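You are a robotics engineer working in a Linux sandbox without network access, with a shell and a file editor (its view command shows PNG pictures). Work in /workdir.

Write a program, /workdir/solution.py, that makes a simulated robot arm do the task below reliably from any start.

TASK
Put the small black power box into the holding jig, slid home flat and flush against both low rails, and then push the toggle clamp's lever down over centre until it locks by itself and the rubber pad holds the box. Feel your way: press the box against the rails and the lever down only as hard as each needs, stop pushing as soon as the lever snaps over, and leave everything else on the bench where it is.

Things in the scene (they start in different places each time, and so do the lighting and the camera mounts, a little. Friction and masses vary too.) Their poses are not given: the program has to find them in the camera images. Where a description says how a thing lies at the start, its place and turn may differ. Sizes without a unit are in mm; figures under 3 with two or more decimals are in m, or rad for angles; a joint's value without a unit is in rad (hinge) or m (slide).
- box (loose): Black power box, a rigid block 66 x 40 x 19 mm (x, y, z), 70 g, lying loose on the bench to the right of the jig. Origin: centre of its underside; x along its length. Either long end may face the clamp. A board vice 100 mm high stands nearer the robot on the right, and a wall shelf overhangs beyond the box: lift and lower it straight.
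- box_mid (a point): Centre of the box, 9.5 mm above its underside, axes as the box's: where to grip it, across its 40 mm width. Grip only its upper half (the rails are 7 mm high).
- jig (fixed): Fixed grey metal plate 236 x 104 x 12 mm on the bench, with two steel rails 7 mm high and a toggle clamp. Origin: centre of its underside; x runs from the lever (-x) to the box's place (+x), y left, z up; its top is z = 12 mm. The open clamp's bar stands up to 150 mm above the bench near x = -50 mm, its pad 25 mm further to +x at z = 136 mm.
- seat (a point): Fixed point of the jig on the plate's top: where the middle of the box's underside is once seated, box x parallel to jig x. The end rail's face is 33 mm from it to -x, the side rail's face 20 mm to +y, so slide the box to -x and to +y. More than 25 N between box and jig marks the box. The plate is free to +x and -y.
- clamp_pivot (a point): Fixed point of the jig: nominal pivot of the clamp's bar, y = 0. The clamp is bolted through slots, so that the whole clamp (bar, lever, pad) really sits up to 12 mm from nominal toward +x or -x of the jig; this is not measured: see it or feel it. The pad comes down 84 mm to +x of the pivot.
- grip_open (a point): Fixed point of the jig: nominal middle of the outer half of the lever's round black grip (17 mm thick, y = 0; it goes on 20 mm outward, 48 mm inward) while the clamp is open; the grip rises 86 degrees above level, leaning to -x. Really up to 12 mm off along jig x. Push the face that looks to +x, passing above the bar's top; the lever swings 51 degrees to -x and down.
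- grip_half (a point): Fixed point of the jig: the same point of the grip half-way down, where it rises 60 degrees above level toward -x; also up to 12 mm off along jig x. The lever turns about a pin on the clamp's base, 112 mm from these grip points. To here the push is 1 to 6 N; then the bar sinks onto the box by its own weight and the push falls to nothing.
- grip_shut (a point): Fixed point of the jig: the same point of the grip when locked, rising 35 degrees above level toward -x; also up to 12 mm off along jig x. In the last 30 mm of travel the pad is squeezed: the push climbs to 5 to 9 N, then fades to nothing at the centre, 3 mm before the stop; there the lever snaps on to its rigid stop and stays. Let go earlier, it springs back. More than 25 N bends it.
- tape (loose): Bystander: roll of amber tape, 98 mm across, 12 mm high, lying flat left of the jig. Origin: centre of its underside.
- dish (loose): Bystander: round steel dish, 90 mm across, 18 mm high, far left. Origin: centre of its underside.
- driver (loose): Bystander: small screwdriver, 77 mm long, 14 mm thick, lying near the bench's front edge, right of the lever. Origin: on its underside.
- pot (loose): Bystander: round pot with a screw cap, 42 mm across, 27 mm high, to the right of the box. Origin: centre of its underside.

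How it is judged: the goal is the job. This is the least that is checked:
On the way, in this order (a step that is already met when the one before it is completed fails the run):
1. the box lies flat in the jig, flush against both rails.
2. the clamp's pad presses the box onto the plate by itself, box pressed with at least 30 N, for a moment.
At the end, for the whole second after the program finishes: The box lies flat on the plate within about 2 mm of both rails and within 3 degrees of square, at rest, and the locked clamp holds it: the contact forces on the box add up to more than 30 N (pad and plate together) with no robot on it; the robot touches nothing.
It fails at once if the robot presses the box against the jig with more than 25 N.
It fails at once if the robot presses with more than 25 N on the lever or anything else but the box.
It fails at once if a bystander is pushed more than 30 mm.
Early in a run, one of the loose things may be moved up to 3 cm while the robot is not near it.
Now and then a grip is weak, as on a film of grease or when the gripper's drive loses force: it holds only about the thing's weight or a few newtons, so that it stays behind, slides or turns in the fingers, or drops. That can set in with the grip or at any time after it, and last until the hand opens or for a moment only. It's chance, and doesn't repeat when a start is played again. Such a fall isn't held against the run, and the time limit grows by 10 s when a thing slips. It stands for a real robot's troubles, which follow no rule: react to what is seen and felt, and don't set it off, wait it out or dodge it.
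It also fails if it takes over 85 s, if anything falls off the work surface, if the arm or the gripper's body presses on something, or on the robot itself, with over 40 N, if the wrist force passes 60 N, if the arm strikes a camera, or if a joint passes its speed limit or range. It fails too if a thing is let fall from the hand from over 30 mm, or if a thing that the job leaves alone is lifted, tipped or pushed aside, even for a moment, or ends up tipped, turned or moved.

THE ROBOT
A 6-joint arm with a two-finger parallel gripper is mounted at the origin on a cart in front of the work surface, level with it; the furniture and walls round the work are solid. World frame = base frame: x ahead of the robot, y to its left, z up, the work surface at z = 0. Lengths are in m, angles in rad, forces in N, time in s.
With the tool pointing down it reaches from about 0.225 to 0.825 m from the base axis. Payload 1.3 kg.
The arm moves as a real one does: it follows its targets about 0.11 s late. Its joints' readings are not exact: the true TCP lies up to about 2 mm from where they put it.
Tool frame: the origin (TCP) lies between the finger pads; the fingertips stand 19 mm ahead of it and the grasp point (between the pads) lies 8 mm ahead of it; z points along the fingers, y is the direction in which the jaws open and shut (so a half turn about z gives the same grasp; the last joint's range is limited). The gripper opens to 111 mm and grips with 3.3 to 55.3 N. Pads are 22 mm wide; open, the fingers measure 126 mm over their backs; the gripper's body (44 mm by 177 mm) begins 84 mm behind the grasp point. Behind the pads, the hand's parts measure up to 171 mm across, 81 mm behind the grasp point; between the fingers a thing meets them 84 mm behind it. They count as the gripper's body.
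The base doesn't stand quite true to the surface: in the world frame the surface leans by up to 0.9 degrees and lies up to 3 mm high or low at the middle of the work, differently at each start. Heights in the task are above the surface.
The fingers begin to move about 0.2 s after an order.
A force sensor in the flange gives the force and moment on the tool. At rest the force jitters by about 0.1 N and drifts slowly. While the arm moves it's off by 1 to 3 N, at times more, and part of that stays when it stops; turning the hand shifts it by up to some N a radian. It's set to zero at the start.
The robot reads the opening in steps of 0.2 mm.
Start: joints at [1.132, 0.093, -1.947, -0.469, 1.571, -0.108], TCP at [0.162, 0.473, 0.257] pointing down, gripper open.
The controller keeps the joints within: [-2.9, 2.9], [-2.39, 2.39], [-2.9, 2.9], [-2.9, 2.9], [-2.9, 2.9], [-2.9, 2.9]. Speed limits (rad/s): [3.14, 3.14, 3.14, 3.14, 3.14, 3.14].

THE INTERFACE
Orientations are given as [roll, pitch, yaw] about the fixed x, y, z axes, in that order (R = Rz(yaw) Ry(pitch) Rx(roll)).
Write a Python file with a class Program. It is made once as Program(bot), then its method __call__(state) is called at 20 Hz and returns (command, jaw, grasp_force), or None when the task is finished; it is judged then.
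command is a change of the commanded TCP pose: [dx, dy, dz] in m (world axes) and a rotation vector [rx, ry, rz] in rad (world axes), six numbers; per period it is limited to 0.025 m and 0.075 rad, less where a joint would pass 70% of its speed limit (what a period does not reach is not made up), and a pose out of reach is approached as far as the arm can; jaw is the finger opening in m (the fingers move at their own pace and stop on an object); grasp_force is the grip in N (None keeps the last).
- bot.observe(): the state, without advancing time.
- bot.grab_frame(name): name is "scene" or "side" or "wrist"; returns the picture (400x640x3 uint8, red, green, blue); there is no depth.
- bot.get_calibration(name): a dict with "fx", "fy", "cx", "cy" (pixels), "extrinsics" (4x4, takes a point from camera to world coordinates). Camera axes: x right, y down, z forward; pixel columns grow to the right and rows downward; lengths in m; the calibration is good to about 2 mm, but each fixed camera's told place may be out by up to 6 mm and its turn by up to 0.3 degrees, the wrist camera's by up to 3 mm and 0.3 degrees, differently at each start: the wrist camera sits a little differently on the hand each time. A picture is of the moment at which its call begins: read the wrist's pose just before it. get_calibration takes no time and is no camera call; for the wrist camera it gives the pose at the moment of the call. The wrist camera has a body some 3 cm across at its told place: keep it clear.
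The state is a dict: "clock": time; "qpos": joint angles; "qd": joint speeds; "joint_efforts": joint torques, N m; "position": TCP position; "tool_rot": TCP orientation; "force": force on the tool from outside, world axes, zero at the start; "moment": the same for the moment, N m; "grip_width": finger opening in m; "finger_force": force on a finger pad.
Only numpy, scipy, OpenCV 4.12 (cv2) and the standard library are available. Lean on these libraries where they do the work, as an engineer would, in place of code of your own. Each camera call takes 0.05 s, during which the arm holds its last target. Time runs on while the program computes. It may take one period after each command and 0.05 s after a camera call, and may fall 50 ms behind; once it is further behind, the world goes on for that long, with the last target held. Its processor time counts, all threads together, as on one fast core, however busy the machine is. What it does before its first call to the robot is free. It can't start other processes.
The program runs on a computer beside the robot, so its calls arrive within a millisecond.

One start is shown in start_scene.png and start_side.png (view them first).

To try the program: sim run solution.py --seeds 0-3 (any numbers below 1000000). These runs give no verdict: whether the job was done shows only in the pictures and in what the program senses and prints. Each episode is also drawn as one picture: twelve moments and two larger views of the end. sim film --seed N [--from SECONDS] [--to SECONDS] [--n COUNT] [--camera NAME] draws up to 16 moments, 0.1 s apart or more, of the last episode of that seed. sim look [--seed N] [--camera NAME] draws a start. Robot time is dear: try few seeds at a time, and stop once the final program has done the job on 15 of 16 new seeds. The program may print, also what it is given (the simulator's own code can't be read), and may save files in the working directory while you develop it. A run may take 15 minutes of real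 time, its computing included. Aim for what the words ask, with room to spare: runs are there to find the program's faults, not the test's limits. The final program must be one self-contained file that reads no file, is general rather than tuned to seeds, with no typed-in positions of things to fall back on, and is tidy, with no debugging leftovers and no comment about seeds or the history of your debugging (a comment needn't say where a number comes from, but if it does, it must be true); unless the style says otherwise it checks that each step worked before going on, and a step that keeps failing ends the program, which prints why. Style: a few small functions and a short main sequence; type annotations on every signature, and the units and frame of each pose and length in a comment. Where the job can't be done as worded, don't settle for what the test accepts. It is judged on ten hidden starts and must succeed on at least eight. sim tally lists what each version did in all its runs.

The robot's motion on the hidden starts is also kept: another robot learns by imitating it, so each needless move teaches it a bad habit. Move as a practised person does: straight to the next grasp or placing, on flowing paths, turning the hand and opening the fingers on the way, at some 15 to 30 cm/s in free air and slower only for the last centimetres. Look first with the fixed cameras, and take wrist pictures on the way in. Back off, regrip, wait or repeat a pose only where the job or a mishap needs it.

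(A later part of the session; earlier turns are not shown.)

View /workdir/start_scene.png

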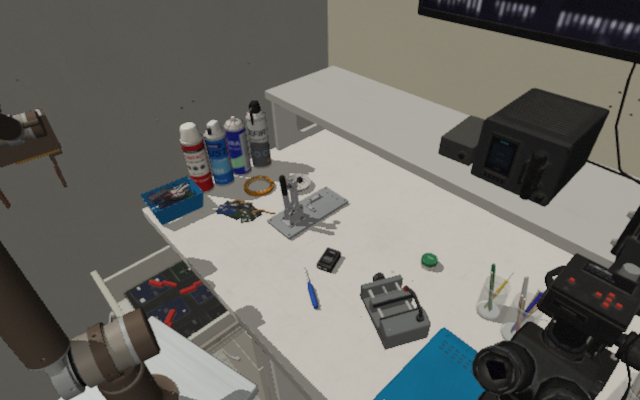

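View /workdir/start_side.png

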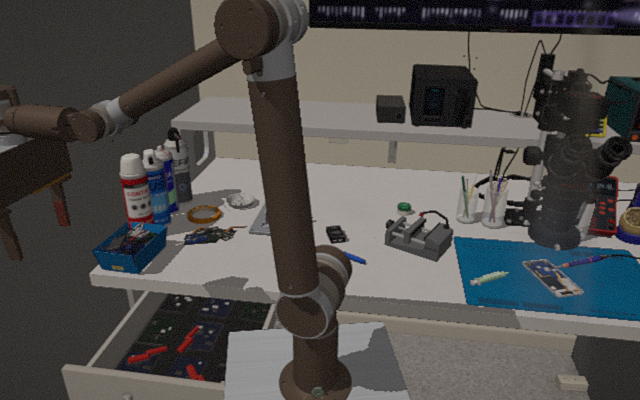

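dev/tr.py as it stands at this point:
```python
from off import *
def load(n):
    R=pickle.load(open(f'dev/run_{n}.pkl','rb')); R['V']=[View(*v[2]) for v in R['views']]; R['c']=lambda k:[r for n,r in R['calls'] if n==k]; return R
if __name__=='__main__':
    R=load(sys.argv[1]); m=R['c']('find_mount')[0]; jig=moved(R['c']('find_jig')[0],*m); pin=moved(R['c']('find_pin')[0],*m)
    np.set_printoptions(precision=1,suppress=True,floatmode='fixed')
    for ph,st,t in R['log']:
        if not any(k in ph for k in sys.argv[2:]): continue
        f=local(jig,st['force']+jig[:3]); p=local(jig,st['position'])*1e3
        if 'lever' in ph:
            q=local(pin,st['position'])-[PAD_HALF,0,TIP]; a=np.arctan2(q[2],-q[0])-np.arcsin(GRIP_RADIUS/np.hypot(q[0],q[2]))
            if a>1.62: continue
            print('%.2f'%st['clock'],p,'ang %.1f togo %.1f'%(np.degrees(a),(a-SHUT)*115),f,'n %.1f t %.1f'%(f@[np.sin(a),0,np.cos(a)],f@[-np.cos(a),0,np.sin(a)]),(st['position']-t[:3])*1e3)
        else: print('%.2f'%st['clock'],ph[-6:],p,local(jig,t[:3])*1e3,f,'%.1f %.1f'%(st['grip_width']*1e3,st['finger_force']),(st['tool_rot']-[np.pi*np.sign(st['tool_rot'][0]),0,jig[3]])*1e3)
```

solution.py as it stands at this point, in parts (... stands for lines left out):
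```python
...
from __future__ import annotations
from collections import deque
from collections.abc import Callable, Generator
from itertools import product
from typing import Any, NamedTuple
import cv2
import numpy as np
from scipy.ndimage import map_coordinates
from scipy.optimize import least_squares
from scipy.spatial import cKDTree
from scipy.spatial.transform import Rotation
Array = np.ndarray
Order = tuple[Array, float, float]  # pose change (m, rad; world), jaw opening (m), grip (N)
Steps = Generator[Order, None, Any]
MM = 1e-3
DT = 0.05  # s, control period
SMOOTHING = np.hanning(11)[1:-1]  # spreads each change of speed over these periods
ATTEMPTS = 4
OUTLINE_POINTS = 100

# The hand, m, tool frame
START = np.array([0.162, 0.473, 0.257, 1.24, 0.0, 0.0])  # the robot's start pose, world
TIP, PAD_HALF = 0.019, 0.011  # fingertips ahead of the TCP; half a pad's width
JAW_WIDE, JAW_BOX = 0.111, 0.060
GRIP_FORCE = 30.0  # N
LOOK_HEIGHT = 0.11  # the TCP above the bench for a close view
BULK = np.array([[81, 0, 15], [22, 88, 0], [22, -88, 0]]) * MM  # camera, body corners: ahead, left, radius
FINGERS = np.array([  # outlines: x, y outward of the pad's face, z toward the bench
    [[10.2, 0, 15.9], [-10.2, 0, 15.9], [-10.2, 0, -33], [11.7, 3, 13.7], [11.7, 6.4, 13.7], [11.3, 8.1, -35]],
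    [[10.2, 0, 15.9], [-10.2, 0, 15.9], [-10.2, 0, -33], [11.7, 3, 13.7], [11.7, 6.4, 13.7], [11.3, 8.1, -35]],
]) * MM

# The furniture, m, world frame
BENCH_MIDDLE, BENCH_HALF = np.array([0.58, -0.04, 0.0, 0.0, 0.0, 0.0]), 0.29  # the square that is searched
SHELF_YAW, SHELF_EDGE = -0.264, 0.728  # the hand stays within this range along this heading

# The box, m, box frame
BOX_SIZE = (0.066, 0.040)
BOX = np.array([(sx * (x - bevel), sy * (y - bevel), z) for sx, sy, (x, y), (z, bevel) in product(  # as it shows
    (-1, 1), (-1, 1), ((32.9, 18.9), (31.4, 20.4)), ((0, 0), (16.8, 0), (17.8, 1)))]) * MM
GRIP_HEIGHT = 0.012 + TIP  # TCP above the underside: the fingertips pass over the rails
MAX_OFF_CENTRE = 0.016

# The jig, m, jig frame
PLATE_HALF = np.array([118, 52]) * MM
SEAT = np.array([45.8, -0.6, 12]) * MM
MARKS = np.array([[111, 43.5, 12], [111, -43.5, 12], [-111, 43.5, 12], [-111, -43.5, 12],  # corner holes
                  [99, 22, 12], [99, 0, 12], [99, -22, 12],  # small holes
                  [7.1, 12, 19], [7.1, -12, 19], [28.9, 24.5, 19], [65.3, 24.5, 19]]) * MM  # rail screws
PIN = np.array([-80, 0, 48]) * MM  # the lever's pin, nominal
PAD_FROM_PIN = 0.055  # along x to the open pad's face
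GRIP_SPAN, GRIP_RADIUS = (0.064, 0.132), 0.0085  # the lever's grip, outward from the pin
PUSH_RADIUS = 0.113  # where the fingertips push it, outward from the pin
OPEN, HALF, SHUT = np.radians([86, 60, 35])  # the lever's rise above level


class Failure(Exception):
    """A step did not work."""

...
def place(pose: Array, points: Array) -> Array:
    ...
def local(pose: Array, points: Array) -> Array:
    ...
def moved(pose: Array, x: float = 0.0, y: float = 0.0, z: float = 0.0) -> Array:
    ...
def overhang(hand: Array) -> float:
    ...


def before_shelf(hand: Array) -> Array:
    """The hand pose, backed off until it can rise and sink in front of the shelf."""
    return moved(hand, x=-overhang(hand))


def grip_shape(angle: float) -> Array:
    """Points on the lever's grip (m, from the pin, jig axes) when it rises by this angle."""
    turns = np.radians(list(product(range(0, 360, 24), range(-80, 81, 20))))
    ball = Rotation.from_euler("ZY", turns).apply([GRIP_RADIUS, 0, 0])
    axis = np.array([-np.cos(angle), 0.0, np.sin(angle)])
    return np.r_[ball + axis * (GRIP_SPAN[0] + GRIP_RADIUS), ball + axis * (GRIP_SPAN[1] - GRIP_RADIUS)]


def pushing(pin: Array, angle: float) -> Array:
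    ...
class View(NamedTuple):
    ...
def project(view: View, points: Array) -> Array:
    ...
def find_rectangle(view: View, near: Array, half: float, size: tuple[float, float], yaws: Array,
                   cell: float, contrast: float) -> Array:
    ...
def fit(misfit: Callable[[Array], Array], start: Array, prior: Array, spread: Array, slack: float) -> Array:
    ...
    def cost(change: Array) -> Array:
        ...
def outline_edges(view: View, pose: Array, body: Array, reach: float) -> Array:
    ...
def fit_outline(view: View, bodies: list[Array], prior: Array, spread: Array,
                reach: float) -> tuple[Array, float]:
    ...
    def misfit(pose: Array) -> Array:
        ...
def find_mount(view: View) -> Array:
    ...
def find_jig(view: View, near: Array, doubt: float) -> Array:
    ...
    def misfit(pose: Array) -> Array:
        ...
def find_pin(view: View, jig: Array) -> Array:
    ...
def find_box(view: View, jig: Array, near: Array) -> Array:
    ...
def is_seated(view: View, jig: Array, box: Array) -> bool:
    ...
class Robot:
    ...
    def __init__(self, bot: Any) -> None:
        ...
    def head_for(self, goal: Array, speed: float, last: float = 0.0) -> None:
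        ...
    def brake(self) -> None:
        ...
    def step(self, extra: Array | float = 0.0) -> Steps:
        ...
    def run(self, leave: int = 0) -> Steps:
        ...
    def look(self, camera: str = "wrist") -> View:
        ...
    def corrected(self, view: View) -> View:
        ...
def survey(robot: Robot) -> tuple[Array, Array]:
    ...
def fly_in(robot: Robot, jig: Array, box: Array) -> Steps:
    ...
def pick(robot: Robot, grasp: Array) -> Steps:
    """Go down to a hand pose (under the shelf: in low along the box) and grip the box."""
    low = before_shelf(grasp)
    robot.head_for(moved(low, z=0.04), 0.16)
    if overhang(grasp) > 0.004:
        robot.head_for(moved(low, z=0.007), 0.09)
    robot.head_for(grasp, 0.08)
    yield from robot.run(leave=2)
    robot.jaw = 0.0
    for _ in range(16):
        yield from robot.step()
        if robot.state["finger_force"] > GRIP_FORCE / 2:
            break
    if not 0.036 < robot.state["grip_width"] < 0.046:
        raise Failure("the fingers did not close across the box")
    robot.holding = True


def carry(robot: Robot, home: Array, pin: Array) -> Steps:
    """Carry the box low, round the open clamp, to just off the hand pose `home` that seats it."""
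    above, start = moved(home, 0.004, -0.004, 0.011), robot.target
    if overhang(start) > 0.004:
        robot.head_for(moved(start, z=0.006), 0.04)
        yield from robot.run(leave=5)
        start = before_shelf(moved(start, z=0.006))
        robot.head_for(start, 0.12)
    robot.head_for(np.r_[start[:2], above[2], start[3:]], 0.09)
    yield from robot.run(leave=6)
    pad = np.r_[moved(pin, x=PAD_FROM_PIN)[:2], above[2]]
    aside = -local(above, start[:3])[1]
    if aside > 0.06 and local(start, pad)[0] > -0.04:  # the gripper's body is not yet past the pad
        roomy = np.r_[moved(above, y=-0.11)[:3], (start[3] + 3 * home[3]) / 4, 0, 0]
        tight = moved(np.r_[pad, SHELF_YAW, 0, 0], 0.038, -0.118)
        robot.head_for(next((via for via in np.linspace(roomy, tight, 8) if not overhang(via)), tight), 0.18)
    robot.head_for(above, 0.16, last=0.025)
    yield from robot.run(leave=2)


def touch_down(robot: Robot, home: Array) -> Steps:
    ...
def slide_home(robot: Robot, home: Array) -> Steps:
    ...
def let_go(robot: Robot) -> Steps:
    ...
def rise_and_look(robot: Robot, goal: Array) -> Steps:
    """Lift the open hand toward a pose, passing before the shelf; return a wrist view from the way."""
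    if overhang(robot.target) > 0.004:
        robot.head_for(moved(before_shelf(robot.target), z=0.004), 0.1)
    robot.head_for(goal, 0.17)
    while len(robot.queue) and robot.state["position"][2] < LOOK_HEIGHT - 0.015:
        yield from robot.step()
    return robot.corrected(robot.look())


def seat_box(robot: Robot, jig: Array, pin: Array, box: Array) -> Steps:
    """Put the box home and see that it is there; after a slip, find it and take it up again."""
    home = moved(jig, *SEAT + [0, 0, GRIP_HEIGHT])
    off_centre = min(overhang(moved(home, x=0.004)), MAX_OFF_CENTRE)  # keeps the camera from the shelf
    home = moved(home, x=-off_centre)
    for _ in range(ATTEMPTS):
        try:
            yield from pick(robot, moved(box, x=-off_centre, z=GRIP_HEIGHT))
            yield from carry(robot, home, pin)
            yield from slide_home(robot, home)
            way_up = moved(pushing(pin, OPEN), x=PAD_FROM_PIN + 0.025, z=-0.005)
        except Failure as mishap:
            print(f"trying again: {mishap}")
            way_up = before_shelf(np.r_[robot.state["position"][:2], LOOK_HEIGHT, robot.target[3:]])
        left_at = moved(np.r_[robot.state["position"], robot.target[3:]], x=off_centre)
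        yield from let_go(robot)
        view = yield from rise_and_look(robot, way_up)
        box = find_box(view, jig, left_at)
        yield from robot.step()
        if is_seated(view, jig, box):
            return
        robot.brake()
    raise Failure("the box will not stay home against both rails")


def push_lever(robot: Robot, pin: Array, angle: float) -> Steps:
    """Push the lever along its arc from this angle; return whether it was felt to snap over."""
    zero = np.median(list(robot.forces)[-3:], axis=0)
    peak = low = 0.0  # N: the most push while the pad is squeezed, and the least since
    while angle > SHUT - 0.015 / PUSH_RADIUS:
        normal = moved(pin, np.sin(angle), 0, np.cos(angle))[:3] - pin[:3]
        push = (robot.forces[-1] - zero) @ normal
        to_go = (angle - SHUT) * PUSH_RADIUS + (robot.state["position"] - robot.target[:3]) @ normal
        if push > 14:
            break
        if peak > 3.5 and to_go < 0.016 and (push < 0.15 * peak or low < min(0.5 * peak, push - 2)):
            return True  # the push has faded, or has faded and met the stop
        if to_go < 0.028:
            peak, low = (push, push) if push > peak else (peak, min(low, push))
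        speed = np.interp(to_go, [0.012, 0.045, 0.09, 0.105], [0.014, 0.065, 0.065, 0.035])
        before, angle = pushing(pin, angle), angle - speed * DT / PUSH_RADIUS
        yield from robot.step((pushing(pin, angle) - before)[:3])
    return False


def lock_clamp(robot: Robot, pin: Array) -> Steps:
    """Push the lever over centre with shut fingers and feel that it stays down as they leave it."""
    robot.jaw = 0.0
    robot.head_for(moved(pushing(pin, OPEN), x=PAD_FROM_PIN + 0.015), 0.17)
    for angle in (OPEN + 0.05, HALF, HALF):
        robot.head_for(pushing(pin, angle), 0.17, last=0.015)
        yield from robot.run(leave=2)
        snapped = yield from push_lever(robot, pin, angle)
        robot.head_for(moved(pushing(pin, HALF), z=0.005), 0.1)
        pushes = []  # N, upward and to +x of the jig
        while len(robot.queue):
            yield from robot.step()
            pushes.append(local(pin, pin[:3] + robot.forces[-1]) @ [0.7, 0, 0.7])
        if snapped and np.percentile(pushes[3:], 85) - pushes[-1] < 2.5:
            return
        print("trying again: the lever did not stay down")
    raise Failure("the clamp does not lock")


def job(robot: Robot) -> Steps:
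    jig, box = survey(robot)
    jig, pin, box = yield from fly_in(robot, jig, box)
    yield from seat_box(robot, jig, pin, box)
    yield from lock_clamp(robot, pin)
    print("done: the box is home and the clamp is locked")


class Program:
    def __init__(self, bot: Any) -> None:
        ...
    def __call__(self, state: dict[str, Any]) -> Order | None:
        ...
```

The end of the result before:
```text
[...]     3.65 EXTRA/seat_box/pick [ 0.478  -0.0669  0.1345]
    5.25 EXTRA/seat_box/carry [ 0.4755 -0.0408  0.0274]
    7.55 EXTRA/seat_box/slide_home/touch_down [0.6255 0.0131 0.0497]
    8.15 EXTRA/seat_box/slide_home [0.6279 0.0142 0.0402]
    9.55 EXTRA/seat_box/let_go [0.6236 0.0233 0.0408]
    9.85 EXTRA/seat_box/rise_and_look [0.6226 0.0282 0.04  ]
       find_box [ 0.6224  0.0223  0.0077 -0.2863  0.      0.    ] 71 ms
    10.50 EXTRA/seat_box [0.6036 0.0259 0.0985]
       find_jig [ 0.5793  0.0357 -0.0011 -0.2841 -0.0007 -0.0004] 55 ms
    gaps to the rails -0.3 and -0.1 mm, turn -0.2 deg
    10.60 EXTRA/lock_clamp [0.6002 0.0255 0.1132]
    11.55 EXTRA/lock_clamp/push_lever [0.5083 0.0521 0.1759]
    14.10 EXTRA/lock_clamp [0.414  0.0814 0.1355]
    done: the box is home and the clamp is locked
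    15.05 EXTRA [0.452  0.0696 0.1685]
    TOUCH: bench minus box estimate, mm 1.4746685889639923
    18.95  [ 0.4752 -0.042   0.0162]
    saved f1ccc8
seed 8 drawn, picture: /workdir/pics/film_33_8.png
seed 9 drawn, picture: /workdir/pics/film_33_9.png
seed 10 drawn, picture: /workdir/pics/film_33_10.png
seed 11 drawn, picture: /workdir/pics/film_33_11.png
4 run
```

```bash
cd /workdir; cat > dev/bun.py <<'E'
from tr import *
import glob
np.set_printoptions(precision=2,suppress=True,linewidth=170)
Rs=[load(f[8:14]) for f in sorted(glob.glob('dev/run_*.pkl'))]; Rs=[R for R in Rs if 'touch' in R]
def blobs(v):
    w=int(4.2/v.eye[2])|1
    p=cv2.morphologyEx(np.log(v.grey),cv2.MORPH_BLACKHAT,np.ones((w,w))); p=cv2.morphologyEx(np.uint8(p>.2),cv2.MORPH_OPEN,np.ones((3,3)))
    _,_,s,c=cv2.connectedComponentsWithStats(p); return c[s[:,2:4].max(1)<=w]
G0=dict(hx=110,hy=43,sx=98,sy=22,ex=7,ey=12,s1=28.7,s2=64.8,s3=24,sz=20,
 bl=33,bw=20.4,tl=32.5,tw=20,th=17.8,tx=0,seatx=45.5,seaty=-.5,pinz=48,
 **{f'{n}{s}':v for s in'LR' for n,v in dict(hp=10.2,zp=15.9,py=0,ht=11.7,bt=6.4,br=8.1).items()})
K=list(G0)
def marks(g): return np.array([[g['hx'],g['hy'],12],[g['hx'],-g['hy'],12],[-g['hx'],g['hy'],12],[-g['hx'],-g['hy'],12],[g['sx'],g['sy'],12],[g['sx'],0,12],[g['sx'],-g['sy'],12],[g['ex'],g['ey'],g['sz']],[g['ex'],-g['ey'],g['sz']],[g['s1'],g['s3'],g['sz']],[g['s2'],g['s3'],g['sz']]])*MM
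def box(g): return np.array([(sx*x+o,sy*y,z) for sx,sy in product((-1,1),(-1,1)) for x,y,z,o in((g['bl'],g['bw'],0,0),(g['tl'],g['tw']-1.5,g['th'],g['tx']),(g['tl']-1.5,g['tw'],g['th'],g['tx']))])*MM
def fing(g,jaw):
    o=[]
    for s,sg in(('L',1),('R',-1)):
        h,z,y=g['hp'+s],g['zp'+s],g['py'+s]
        o.append((np.array([[h,y,z],[-h,y,z],[-h,y,-33],[g['ht'+s],3,z-1],[g['ht'+s],g['bt'+s],z-1],[g['ht'+s],g['br'+s],-35]])*MM+[0,jaw/2,0])*[1,sg,-1])
    return o
def cv_(v,q):
    Rh=Rotation.from_euler('ZYX',v.hand[3:]).as_matrix(); dR=Rotation.from_rotvec(Rh@q[12:15]*1e-3).as_matrix()
    return v._replace(eye=v.eye+Rh@q[6:9]*MM,lens=v.lens@dR)
def weights(body,e):  # express edge points as convex weights of the body's vertices
    W=np.zeros((len(e),len(body)))
    I,J=np.triu_indices(len(body),1); d=body[J]-body[I]
    t=np.clip(((e[:,None,:3]-body[I])*d).sum(2)/(d*d).sum(1),0,1); k=np.linalg.norm(body[I]+t[...,None]*d-e[:,None,:3],axis=2).argmin(1); r=np.arange(len(e))
    W[r,I[k]]=1-t[r,k];W[r,J[k]]=t[r,k]; return W
Q=[]
for R in Rs:
    m=R['c']('find_mount')[0]; j=moved(R['c']('find_jig')[0],*m); b=R['c']('find_box')[0]; p=local(j,moved(R['c']('find_pin')[0],*m)[:3])
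    Q.append(np.r_[j*1e3+[0,0,3,0,0,0],m*1e3,b[[0,1,3]]*1e3,0,0,0,p[0]*1e3])
    L=R['log']; zg=[s['position'][2] for ph,s,t in L if 'carry' in ph][0]
    S=[s for ph,s,t in L if ph.endswith('slide_home')]; R['plate']=np.min([s['position'][2] for s in S])-(zg-R['touch']); R['depth']=zg-R['touch']-TIP
    R['W']=[i for i,v in enumerate(R['views']) if v[0]=='wrist']
x=np.r_[list(G0.values()),np.ravel(Q)]; n=len(K)
def items(g,R,q):
    V=[cv_(R['V'][i],q) for i in R['W']]; j=q[:6]*MM; bp=np.array([q[9]*MM,q[10]*MM,R['touch'],q[11]*MM,j[4],j[5]])
    it=[(v,v.hand,f,.5) for v in V[:2] for f in fing(g,v.jaw)]+[(V[1],bp,box(g),.5),(V[2],moved(j,g['seatx']*MM,g['seaty']*MM,.012),box(g),.5)]
    return V,j,it,(V[0],moved(j,q[15]*MM,0,g['pinz']*MM))
GR=grip_shape(OPEN)
for reach in(4,3,2):
    g=dict(zip(K,x)); O=[]
    for R,q in zip(Rs,x[n:].reshape(-1,16)):
        V,j,it,lv=items(g,R,q); E=[outline_edges(v,p,b,reach) for v,p,b,w in it]; Wt=[weights(i[2],e) for i,e in zip(it,E)]; M=[]
        for v in V:
            c=blobs(v); d,i=cKDTree(c).query(project(v,place(j,marks(g)))); M.append((d<3,c[i[d<3]]))
        O.append((E,Wt,M,outline_edges(*lv,GR,reach)))
    def one(g,R,q,o):
        V,j,it,lv=items(g,R,q); E,Wt,M,le=o
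        r=[w*np.sum((project(v,place(p,W@b))-e[:,3:5])*e[:,5:],1) for (v,p,b,w),e,W in zip(it,E,Wt)]
        r+=[(project(v,place(j,marks(g)[k]))-c).ravel()*1.5 for v,(k,c) in zip(V,M)]+[.4*np.sum((project(lv[0],place(lv[1],le[:,:3]))-le[:,3:5])*le[:,5:],1)]
        return np.r_[np.concatenate(r),q[12:15]/4,q[6:9]/3,q[4:6]/12,(moved(j,*SEAT)[2]-R['plate'])*1500]
    def res(x):
        g=dict(zip(K,x)); return np.r_[np.concatenate([one(g,R,q,o) for R,q,o in zip(Rs,x[n:].reshape(-1,16),O)]),(x[:n]-list(G0.values()))*.1]
    r=least_squares(res,x,loss='soft_l1',f_scale=.3,max_nfev=10); x=r.x; print(np.median(abs(r.fun)))
print({k:round(float(v),2) for k,v in zip(K,x)})
for R,q in zip(Rs,x[n:].reshape(-1,16)): print('jig z',q[2].round(1),'plate',round(R['plate']*1e3-12,1),'bench',round(R['touch']*1e3,1),'tips',round(R['depth']*1e3,1),'tilt',q[4:6],'mount',q[6:9],R['c']('find_mount')[0]*1e3,'rot',q[12:15],'pin',q[15].round(1))
E
time python3 dev/bun.py
```

```text
0.12528764725077418
0.11393381057710734
0.10324276164905988
{'hx': 109.82, 'hy': 42.92, 'sx': 97.84, 'sy': 21.9, 'ex': 7.15, 'ey': 11.93, 's1': 29.0, 's2': 64.82, 's3': 24.34, 'sz': 19.92, 'bl': 33.01, 'bw': 20.61, 'tl': 33.13, 'tw': 20.34, 'th': 15.57, 'tx': -0.01, 'seatx': 44.88, 'seaty': -0.64, 'pinz': 51.11, 'hpL': 10.36, 'zpL': 18.69, 'pyL': -0.41, 'htL': 11.63, 'btL': 6.4, 'brL': 9.07, 'hpR': 8.59, 'zpR': 18.46, 'pyR': 0.37, 'htR': 12.38, 'btR': 6.94, 'brR': 9.58}
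jig z 3.0 plate 2.8 bench 3.8 tips 10.7 tilt [ 6.62 -5.11] mount [-0.18 -0.32  1.47] [-0.03 -0.28  3.47] rot [ 2.98  6.64 -0.72] pin -71.1
jig z 0.2 plate 0.0 bench 0.7 tips 12.1 tilt [9.87 0.39] mount [ 1.72 -1.89 -1.94] [ 1.2  -1.34  0.73] rot [-3.31  2.68 -5.34] pin -72.7
jig z 2.6 plate 2.1 bench 1.1 tips 13.0 tilt [7.53 1.57] mount [ 2.49 -1.68  0.31] [ 2.08 -2.28  2.47] rot [ 4.17  4.3  -4.65] pin -80.4
jig z -1.6 plate -2.0 bench 0.1 tips 10.6 tilt [ 6.78 -1.01] mount [ 1.21  0.18 -2.2 ] [0.23 0.86 0.58] rot [-2.85  0.59 -2.58] pin -75.8
jig z -0.5 plate 0.5 bench -2.6 tips 13.0 tilt [-17.11   0.25] mount [ 0.02 -0.14 -2.21] [ 0.09 -0.3  -0.21] rot [ 2.95  7.38 -2.47] pin -90.9
jig z -2.1 plate -2.0 bench -2.8 tips 11.2 tilt [-11.93   5.85] mount [ 3.42 -0.84 -0.43] [2.68 0.72 2.09] rot [-8.54  2.38 -3.59] pin -88.0

real	0m47.482s
user	1m7.221s
sys	0m0.677s
```

```bash
cd /workdir; cat > dev/p.py <<'E'
s=open('solution.py').read()
def rep(a,b):
    global s
    assert s.count(a)==1,(a,s.count(a)); s=s.replace(a,b)
def between(a,b,t):
    global s
    i=s.index(a); j=s.index(b,i); s=s[:i]+t+s[j:]
between("FINGERS = ","# The furniture",'''FINGERS = np.array([  # left and right outline: ahead, outward of the pad's face, toward the tip
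    [[10.4, -0.4, 18.7], [-10.4, -0.4, 18.7], [-10.4, -0.4, -33], [11.6, 3, 17.7], [11.6, 6.4, 17.7], [11.6, 9.1, -35]],
    [[8.6, 0.4, 18.5], [-8.6, 0.4, 18.5], [-8.6, 0.4, -33], [12.4, 3, 17.5], [12.4, 6.9, 17.5], [12.4, 9.6, -35]],
]) * MM

''')
between("BOX = ","GRIP_HEIGHT",'''BOX = np.array([(sx * x, sy * y, z) for sx, sy, (x, y, z) in product(  # the corners that make its outline
    (-1, 1), (-1, 1), ((33, 20.6, 0), (33.1, 18.8, 15.6), (31.6, 20.3, 15.6)))]) * MM
''')
between("SEAT = ","PAD_FROM_PIN",'''SEAT = np.array([44.9, -0.6, 12]) * MM
MARKS = np.array([[110, 43, 12], [110, -43, 12], [-110, 43, 12], [-110, -43, 12],  # corner holes
                  [98, 22, 12], [98, 0, 12], [98, -22, 12],  # small holes
                  [7.1, 12, 20], [7.1, -12, 20], [29, 24.3, 20], [65, 24.3, 20]]) * MM  # rail screws
PIN = np.array([-80, 0, 51]) * MM  # the lever's pin, nominal
''')
rep("PUSH_RADIUS = 0.113","PUSH_RADIUS = 0.112")
rep("LOOK_HEIGHT = 0.11 ","LOOK_HEIGHT = 0.12 ")
rep("LOOK_HEIGHT - 0.015","LOOK_HEIGHT - 0.025")
rep('''def grip_shape(''','''def sidestep(hand: Array, pin: Array) -> float:
    """How far (m) a low hand pose must shift to its right for the gripper's body to miss the open clamp."""
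    flank = place(pin, np.linspace([-0.018, -0.010, 0], [PAD_FROM_PIN, -0.014, 0], 20))
    ahead, left, _ = local(hand, flank).T
    return np.max(BODY_HALF[1] + 0.007 - left[abs(ahead) < BODY_HALF[0] + 0.007], initial=0.0)


def grip_shape(''')
rep('''BULK = np.array([[81, 0, 15], [22, 88, 0], [22, -88, 0]]) * MM  # camera, body corners: ahead, left, radius
''','''BODY_HALF = (0.022, 0.0885)
BULK = np.array([[81, 0, 15], [22, 88.5, 0], [22, -88.5, 0]]) * MM  # camera, body corners: ahead, left, radius
''')
between("def pick(","    robot.jaw = 0.0",'''def pick(robot: Robot, grasp: Array, pin: Array) -> Steps:
    """Go down to a hand pose and grip the box.

    Under the shelf the hand comes in low along the box. Close to the clamp it comes down
    to one side, opened wider, and the closing left finger draws the box over.
    """
    aside = min(sidestep(grasp, pin), (JAW_WIDE - JAW_BOX) / 2 + 0.004)
    robot.jaw = min(JAW_BOX + 2 * aside, JAW_WIDE)
    grasp = moved(grasp, y=-aside)
    low = before_shelf(grasp)
    if max(aside, sidestep(robot.target, pin)) > 0.004:
        robot.head_for(np.r_[low[:2], LOOK_HEIGHT, low[3:]], 0.12)
    robot.head_for(moved(low, z=0.04), 0.16)
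    if overhang(grasp) > 0.004:
        robot.head_for(moved(low, z=0.007), 0.09)
    robot.head_for(grasp, 0.08)
    yield from robot.run(leave=2)
''')
rep("for _ in range(16):","for _ in range(24):")
rep("z=GRIP_HEIGHT))\n","z=GRIP_HEIGHT), pin)\n")
between("    robot.head_for(np.r_[start[:2], above[2]","        roomy =",'''    pad = np.r_[moved(pin, x=PAD_FROM_PIN)[:2], above[2]]
    along, across, _ = local(above, start[:3])
    round_clamp = across < -0.06 and local(start, pad)[0] > -0.04  # the gripper's body is not yet past the pad
    lifted = moved(above, along, min(across, -0.106) if round_clamp else across)
    robot.head_for(np.r_[lifted[:3], start[3:]], 0.09)
    yield from robot.run(leave=6)
    if round_clamp:
''')
open('solution.py','w').write(s)
E
python3 dev/p.py; cat > dev/ev.py <<'E'
from tr import *
import glob,os
np.set_printoptions(precision=1,suppress=True,linewidth=170)
for f in sorted(glob.glob('dev/run_*.pkl'),key=os.path.getmtime):
    R=load(f[8:14])
    if 'touch' not in R: continue
    V=[v for v,w in zip(R['V'],R['views']) if w[0]=='wrist']; j,b=R['c']('survey')[0]; r=Robot(None)
    j=find_jig(V[0],j,.025); p=find_pin(V[0],j); r.mount=m=find_mount(V[1]); j=moved(j,*m); p=moved(p,*m)
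    L=R['log']; zg=[s['position'][2] for ph,s,t in L if 'carry' in ph][0]; plate=np.min([s['position'][2] for ph,s,t in L if ph.endswith('slide_home')])-(zg-R['touch'])
    b=find_box(r.corrected(V[1]),j,b); bf=fit_outline(r.corrected(V[1]),[BOX],b,np.array([5,5,30,100,0,0])*MM,4)
    print(f[8:14],'mount',m*1e3,'jig err %.1f box err %.1f free %.1f agree %.2f'%(1e3*(j[2]+.012-plate),1e3*(b[2]-R['touch']),1e3*(bf[0][2]-R['touch']),bf[1]),'pin',local(j,p[:3])*1e3,'side %.1f'%(1e3*sidestep(b,p)),end=' ')
    F=np.array([s['force'] for ph,s,t in L if 'push_lever' in ph or ph.endswith('lock_clamp')]); P=np.array([s['position'] for ph,s,t in L if 'push_lever' in ph or ph.endswith('lock_clamp')])
    q=local(p,P)-[PAD_HALF,0,TIP]; a=np.arctan2(q[:,2],-q[:,0])-np.arcsin(GRIP_RADIUS/np.hypot(q[:,0],q[:,2])); print('min togo %.1f'%((a.min()-SHUT)*112))
    for v in V[2:]: v=r.corrected(v); bb=find_box(v,j,moved(j,*SEAT)); print('    ',is_seated(v,j,bb))
E
python3 dev/ev.py; python3 dev/tr.py 756e94 lever lock | awk '$1>12.6'; python3 dev/tr.py 756e94 slide let_go
```

```text
12.65 [-128.0   -0.0  160.9] ang 51.5 togo 33.2 [-1.6  5.3 -0.5] n -1.5 t 0.6 [5.6 1.0 4.3]
12.70 [-129.3   -0.0  160.1] ang 50.8 togo 31.7 [ 0.5  5.5 -0.2] n 0.3 t -0.5 [6.0 1.1 4.8]
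12.75 [-130.3    0.1  159.6] ang 50.2 togo 30.6 [1.3 5.1 0.3] n 1.1 t -0.6 [6.6 1.3 5.6]
12.80 [-131.4    0.3  158.8] ang 49.5 togo 29.2 [2.0 4.3 0.8] n 2.0 t -0.7 [7.0 1.6 6.1]
12.85 [-132.5    0.4  158.0] ang 48.9 togo 27.8 [2.6 4.2 1.1] n 2.7 t -0.8 [7.2 1.7 6.6]
12.90 [-133.8    0.4  157.0] ang 48.1 togo 26.2 [3.7 4.4 1.3] n 3.6 t -1.5 [7.3 1.8 6.8]
12.95 [-135.1    0.4  156.0] ang 47.2 togo 24.5 [3.8 4.4 1.9] n 4.1 t -1.2 [7.2 1.7 6.9]
13.00 [-136.4    0.4  154.9] ang 46.3 togo 22.8 [4.5 3.7 2.0] n 4.6 t -1.6 [7.0 1.7 6.8]
13.05 [-137.6    0.4  153.8] ang 45.5 togo 21.2 [4.5 3.6 2.2] n 4.7 t -1.6 [6.8 1.7 6.8]
13.10 [-138.6    0.4  153.0] ang 44.9 togo 19.9 [4.5 4.2 2.3] n 4.8 t -1.6 [6.7 1.7 6.8]
13.15 [-139.5    0.4  152.2] ang 44.3 togo 18.6 [4.9 3.9 2.7] n 5.4 t -1.6 [6.6 1.7 6.9]
13.20 [-140.4    0.4  151.5] ang 43.7 togo 17.4 [4.7 4.1 1.8] n 4.6 t -2.1 [6.4 1.7 6.9]
13.25 [-141.4    0.6  150.7] ang 43.1 togo 16.2 [3.7 4.4 3.1] n 4.8 t -0.6 [6.2 1.7 7.0]
13.30 [-142.3    0.7  149.9] ang 42.5 togo 15.0 [4.2 4.4 3.2] n 5.2 t -1.0 [5.8 1.8 6.8]
13.35 [-143.3    0.7  149.1] ang 41.9 togo 13.8 [3.7 3.8 2.5] n 4.3 t -1.1 [5.4 1.7 6.6]
13.40 [-144.2    0.7  148.3] ang 41.3 togo 12.6 [3.4 3.8 1.9] n 3.6 t -1.3 [5.0 1.7 6.4]
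13.45 [-145.1    0.8  147.5] ang 40.6 togo 11.3 [3.6 3.7 1.5] n 3.5 t -1.7 [4.5 1.7 6.1]
13.50 [-146.1    0.8  146.7] ang 40.0 togo 10.0 [3.5 3.5 0.5] n 2.6 t -2.4 [4.0 1.6 5.8]
13.55 [-147.2    0.9  145.8] ang 39.3 togo 8.6 [3.3 3.6 0.2] n 2.3 t -2.4 [3.3 1.6 5.5]
13.60 [-148.8    1.1  144.5] ang 38.3 togo 6.6 [1.4 4.5 0.1] n 0.9 t -1.1 [2.1 1.6 4.7]
13.65 _clamp [-151.0    1.4  142.7] [-151.1   -0.1  139.9] [-1.1  5.8 -0.2] 0.4 0.1 [-1.3  0.4  3.0]
13.70 _clamp [-152.5    1.6  140.9] [-150.8   -0.1  140.2] [-1.4  5.7 -1.0] 0.4 0.3 [0.2 4.0 2.5]
13.75 _clamp [-152.4    1.3  140.7] [-150.0   -0.1  140.9] [-1.6  5.8 -0.4] 0.4 0.1 [0.0 2.9 2.0]
13.80 _clamp [-152.2    0.9  140.6] [-148.5   -0.1  142.3] [-0.8  5.8 -0.3] 0.4 0.1 [-0.2  2.5  1.4]
13.85 _clamp [-152.3    1.0  140.2] [-146.2   -0.1  144.4] [-1.3  5.9 -0.0] 0.4 0.3 [0.3 3.4 1.4]
13.90 _clamp [-152.2    1.0  140.2] [-143.3   -0.1  147.0] [-1.5  6.2 -0.4] 0.4 0.2 [0.7 4.2 1.4]
13.95 _clamp [-151.4    0.6  140.7] [-139.8   -0.1  150.2] [-1.8  6.3 -1.4] 0.4 0.0 [ 1.8  6.8 -0.3]
14.00 _clamp [-149.1   -0.6  142.8] [-136.1   -0.1  153.5] [-1.7  5.9 -1.1] 0.4 0.0 [ 1.1  7.0 -2.6]
14.05 _clamp [-145.8   -2.1  145.9] [-132.3   -0.1  157.0] [-2.4  6.1 -1.4] 0.4 0.0 [-1.6  6.6 -4.2]
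14.10 _clamp [-142.1   -3.4  149.2] [-128.6   -0.1  160.4] [-2.2  6.2 -1.2] 0.4 0.0 [-4.1  6.6 -5.6]
14.15 _clamp [-138.3   -4.3  152.7] [-124.9   -0.1  163.8] [-2.4  5.2 -1.4] 0.4 0.0 [-5.5  6.5 -6.7]
14.20 _clamp [-134.3   -4.7  156.3] [-121.4   -0.1  166.9] [-1.9  5.3 -0.6] 0.4 0.0 [-5.6  5.8 -7.4]
14.25 _clamp [-130.2   -4.7  159.9] [-118.5   -0.1  169.6] [-1.2  5.6 -0.7] 0.4 0.0 [-4.5  4.7 -7.7]
14.30 _clamp [-126.2   -4.4  163.4] [-116.2   -0.1  171.6] [-1.1  5.7 -0.5] 0.4 0.0 [-3.8  3.6 -7.2]
14.35 _clamp [-122.5   -3.8  166.7] [-114.7   -0.1  173.0] [-1.4  5.8 -0.5] 0.4 0.0 [-3.2  2.4 -6.0]
14.40 _clamp [-119.2   -2.9  169.6] [-113.9   -0.1  173.8] [-1.1  5.6 -0.8] 0.4 0.0 [-2.0  1.0 -4.6]
14.45 _clamp [-116.6   -1.8  171.8] [-113.6   -0.1  174.1] [-1.0  5.6 -0.4] 0.4 0.0 [ 0.5 -0.6 -3.4]
14.50 _clamp [-114.7   -0.7  173.2] [-113.5   -0.1  174.1] [-1.2  5.5 -0.6] 0.4 0.0 [ 3.4 -2.1 -2.3]
7.50 h_down [48.7 -9.4 54.5] [49.8 -4.7 52.7] [-1.4  5.7 -0.6] 40.6 30.0 [  3.8  -1.2 -10.6]
7.55 h_down [49.1 -8.6 54.5] [49.8 -4.6 51.5] [-1.6  5.3 -0.9] 40.6 30.0 [ 1.3 -0.6 -7.5]
7.60 h_down [49.6 -7.5 54.1] [49.8 -4.6 50.3] [-1.4  5.5 -0.7] 40.6 30.0 [ 0.7 -0.3 -5.0]
7.65 h_down [49.5 -6.3 52.9] [49.8 -4.6 49.0] [-1.6  5.9 -1.1] 40.6 30.0 [ 1.8  1.5 -3.2]
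7.70 h_down [49.4 -5.4 51.3] [49.8 -4.6 47.8] [-1.9  5.7 -1.5] 40.6 30.0 [ 2.5  3.3 -1.8]
7.75 h_down [49.9 -4.9 50.3] [49.8 -4.6 46.5] [-1.3  5.6 -1.2] 40.6 30.0 [ 2.1  2.3 -0.7]
7.80 h_down [50.5 -4.7 49.6] [49.8 -4.6 45.5] [-1.3  5.5 -0.6] 40.6 30.0 [ 1.2  0.4 -0.1]
7.85 h_down [50.7 -4.7 48.6] [49.8 -4.6 44.6] [-1.6  5.7 -1.1] 40.6 30.0 [ 0.8 -0.2  0.0]
7.90 h_down [50.8 -4.8 47.4] [49.8 -4.6 43.9] [-1.5  5.3 -1.6] 40.6 30.0 [ 0.5 -0.3  0.1]
7.95 h_down [51.1 -4.9 46.7] [49.8 -4.6 43.3] [-1.6  5.3 -1.2] 40.6 30.0 [ 0.1 -1.1  0.1]
8.00 h_down [51.3 -5.0 46.0] [49.8 -4.6 42.7] [-1.6  5.4 -1.0] 40.6 30.0 [-0.2 -1.8  0.1]
8.05 h_down [51.5 -5.0 45.4] [49.8 -4.6 42.2] [-1.5  5.4 -1.0] 40.6 30.0 [-0.3 -2.2  0.1]
8.10 h_down [51.6 -5.1 44.8] [49.8 -4.6 41.7] [-2.0  5.4 -0.8] 40.6 30.0 [-0.5 -2.4  0.1]
8.15 h_down [51.7 -5.1 44.4] [49.8 -4.6 41.2] [-1.7  5.1 -1.0] 40.6 30.0 [-0.7 -2.8  0.1]
8.20 h_down [52.0 -5.1 44.3] [49.8 -4.6 40.7] [-1.9  5.0 -0.1] 40.6 30.0 [-0.8 -4.0  0.2]
8.25 e_home [52.3 -5.2 44.2] [49.4 -3.7 40.7] [-2.1  5.3  0.4] 40.6 30.0 [-1.1 -5.2  0.3]
8.30 e_home [52.6 -5.2 44.2] [49.1 -2.7 40.8] [-1.6  5.5  1.2] 40.6 30.0 [-0.9 -6.5  0.3]
8.35 e_home [52.6 -5.2 44.2] [48.8 -1.8 40.8] [-1.1  5.3  1.3] 40.6 30.0 [-1.2 -7.7  0.1]
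8.40 e_home [52.4 -5.2 44.2] [48.5 -1.0 41.0] [-0.7  5.0  2.5] 40.6 30.0 [-1.2 -8.6 -0.1]
8.45 e_home [52.2 -5.1 44.2] [48.2 -0.1 41.3] [-0.7  5.2  4.1] 40.6 30.0 [-0.8 -9.4 -1.7]
8.50 e_home [51.9 -5.0 44.1] [47.9  0.7 41.7] [-0.6  4.8  5.3] 40.6 30.0 [ -0.3 -10.2  -3.3]
8.55 e_home [51.7 -4.8 44.2] [47.7  1.4 42.2] [-0.3  4.7  7.0] 40.6 30.0 [-4.4 -9.6 -4.3]
8.60 e_home [51.6 -4.6 44.2] [47.4  2.1 42.7] [-0.3  4.4  8.2] 40.6 30.0 [-9.2 -9.0 -4.9]
8.65 e_home [51.5 -4.4 44.3] [47.2  2.8 43.2] [-0.0  4.4  8.6] 40.6 30.0 [-11.6  -8.7  -5.5]
8.70 e_home [51.3 -4.1 44.3] [47.0  3.4 43.7] [0.2 4.0 8.4] 40.6 30.0 [-13.3  -8.0  -6.6]
8.75 e_home [50.8 -3.6 44.3] [46.8  4.2 44.2] [-0.1  4.5  8.0] 40.6 30.0 [-13.6  -7.2  -8.9]
8.80 e_home [50.3 -3.0 44.3] [46.5  4.8 44.7] [-0.2  4.3  7.5] 40.6 30.0 [-13.6  -6.3 -10.7]
8.85 e_home [49.8 -2.3 44.4] [46.3  5.5 45.1] [-0.2  4.2  6.7] 40.6 30.0 [-13.5  -5.5 -12.1]
8.90 e_home [49.3 -1.6 44.3] [46.1  6.2 45.6] [-0.1  4.7  6.1] 40.6 30.0 [-13.2  -4.5 -12.1]
8.95 e_home [48.8 -0.8 44.4] [45.8  6.9 46.0] [-0.1  4.2  5.7] 40.6 30.0 [-12.9  -3.8 -12.0]
9.00 e_home [48.3  0.1 44.3] [45.6  7.5 46.4] [-0.4  4.0  5.4] 40.6 30.0 [-12.6  -2.9 -12.0]
9.05 e_home [47.8  0.7 44.4] [45.4  8.1 46.7] [0.1 3.8 4.4] 40.6 30.0 [-13.1  -1.8 -11.0]
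9.10 e_home [47.2  0.9 44.4] [45.2  8.4 47.0] [0.4 2.8 4.0] 40.6 30.0 [-14.1  -0.3  -4.1]
9.15 e_home [46.2  1.0 44.5] [45.2  8.5 46.9] [ 2.5  1.6 -0.2] 40.6 30.0 [-15.2   2.0   0.7]
9.20 e_home [46.2  1.1 44.6] [45.4  8.3 46.8] [ 5.4  0.5 -1.7] 40.6 30.0 [-15.6   1.6   0.9]
9.25 let_go [46.1  1.1 44.8] [45.4  8.2 46.7] [ 5.8  0.4 -2.4] 40.6 30.0 [-15.6   1.4   0.8]
9.30 let_go [46.1  1.1 44.8] [45.4  7.9 46.6] [ 6.0  0.4 -2.3] 40.6 30.0 [-15.8   1.4   0.7]
9.35 let_go [46.1  1.1 44.8] [45.5  7.2 46.4] [ 6.0  0.5 -2.5] 40.6 30.0 [-15.6   1.4   0.7]
9.40 let_go [46.1  1.1 44.8] [45.6  6.1 46.1] [ 6.0  0.2 -2.3] 40.6 30.0 [-15.8   1.5   0.7]
9.45 let_go [46.1  1.1 44.8] [45.7  4.7 45.8] [ 5.9  0.3 -2.2] 40.6 30.0 [-15.6   1.4   0.8]
9.50 let_go [45.0  2.4 44.0] [45.9  3.3 45.4] [ 0.0  4.2 -0.6] 44.0 1.6 [-10.9   5.1   2.2]
Traceback (most recent call last):
  File "/workdir/dev/p.py", line 24, in <module>
    rep("LOOK_HEIGHT = 0.11 ","LOOK_HEIGHT = 0.12 ")
    ~~~^^^^^^^^^^^^^^^^^^^^^^^^^^^^^^^^^^^^^^^^^^^^^
  File "/workdir/dev/p.py", line 4, in rep
    assert s.count(a)==1,(a,s.count(a)); s=s.replace(a,b)
           ^^^^^^^^^^^^^
AssertionError: ('LOOK_HEIGHT = 0.11 ', 0)
Traceback (most recent call last):
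  File "/workdir/dev/ev.py", line 11, in <module>
    print(f[8:14],'mount',m*1e3,'jig err %.1f box err %.1f free %.1f agree %.2f'%(1e3*(j[2]+.012-plate),1e3*(b[2]-R['touch']),1e3*(bf[0][2]-R['touch']),bf[1]),'pin',local(j,p[:3])*1e3,'side %.1f'%(1e3*sidestep(b,p)),end=' ')
                                                                                                                                                                                                         ^^^^^^^^
NameError: name 'sidestep' is not defined
```

```bash
cd /workdir; sed -i 's/between("BOX = ","GRIP_HEIGHT",'"'''"'BOX/between("\\nBOX = ","GRIP_HEIGHT",'"'''"'\\nBOX/' dev/p.py; sed -i '$d' dev/p.py; cat >> dev/p.py <<'E'
rep('''    held = 0
''','''    robot.head_for(moved(robot.target, z=0.003), 0.015)  # takes up the joints' friction as they reverse
    held = 0
''')
open('solution.py','w').write(s)
E
python3 dev/p.py && python3 dev/ev.py
```

```text
1a69d9 mount [ 0.7 -0.8  1.1] jig err -1.4 box err -1.2 free 1.0 agree 1.00 pin [-70.2   0.2  51. ] side 0.0 min togo 4.9
gaps to the rails 0.1 and 0.1 mm, turn 0.1 deg
     True
a6d2a2 mount [ 1.  -0.8 -3.1] jig err -2.8 box err 0.5 free 0.8 agree 1.00 pin [-92.4  -0.3  51. ] side 0.0 min togo -1.0
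gaps to the rails 0.1 and 0.1 mm, turn -0.2 deg
     True
850e5b mount [ 3.  -2.8 -0.1] jig err -1.2 box err 0.2 free 0.9 agree 1.00 pin [-80.   -1.1  51. ] side 0.0 min togo -2.7
gaps to the rails 0.3 and 0.1 mm, turn 0.1 deg
     True
gaps to the rails 0.7 and 0.1 mm, turn 0.1 deg
     True
756e94 mount [ 1.9 -1.9 -1.4] jig err 0.2 box err 0.2 free 1.0 agree 1.00 pin [-71.7   0.2  51. ] side 0.0 min togo -4.9
gaps to the rails 0.5 and 0.1 mm, turn -0.1 deg
     True
gaps to the rails 0.8 and 0.2 mm, turn -0.1 deg
     True
f1ccc8 mount [3.6 0.  0.3] jig err -1.4 box err -0.8 free -1.4 agree 0.99 pin [-90.4   0.   51. ] side 10.9 min togo -6.7
gaps to the rails -0.2 and -0.1 mm, turn -0.2 deg
     True
gaps to the rails 0.2 and 0.0 mm, turn -0.1 deg
     True
8cfce7 mount [ 1.2  0.3 -2. ] jig err -0.3 box err -1.6 free -0.7 agree 1.00 pin [-75.5   0.7  51. ] side 0.0 min togo -3.6
gaps to the rails 0.3 and -0.1 mm, turn -0.0 deg
     True
gaps to the rails 0.5 and 0.1 mm, turn 0.1 deg
     True
```

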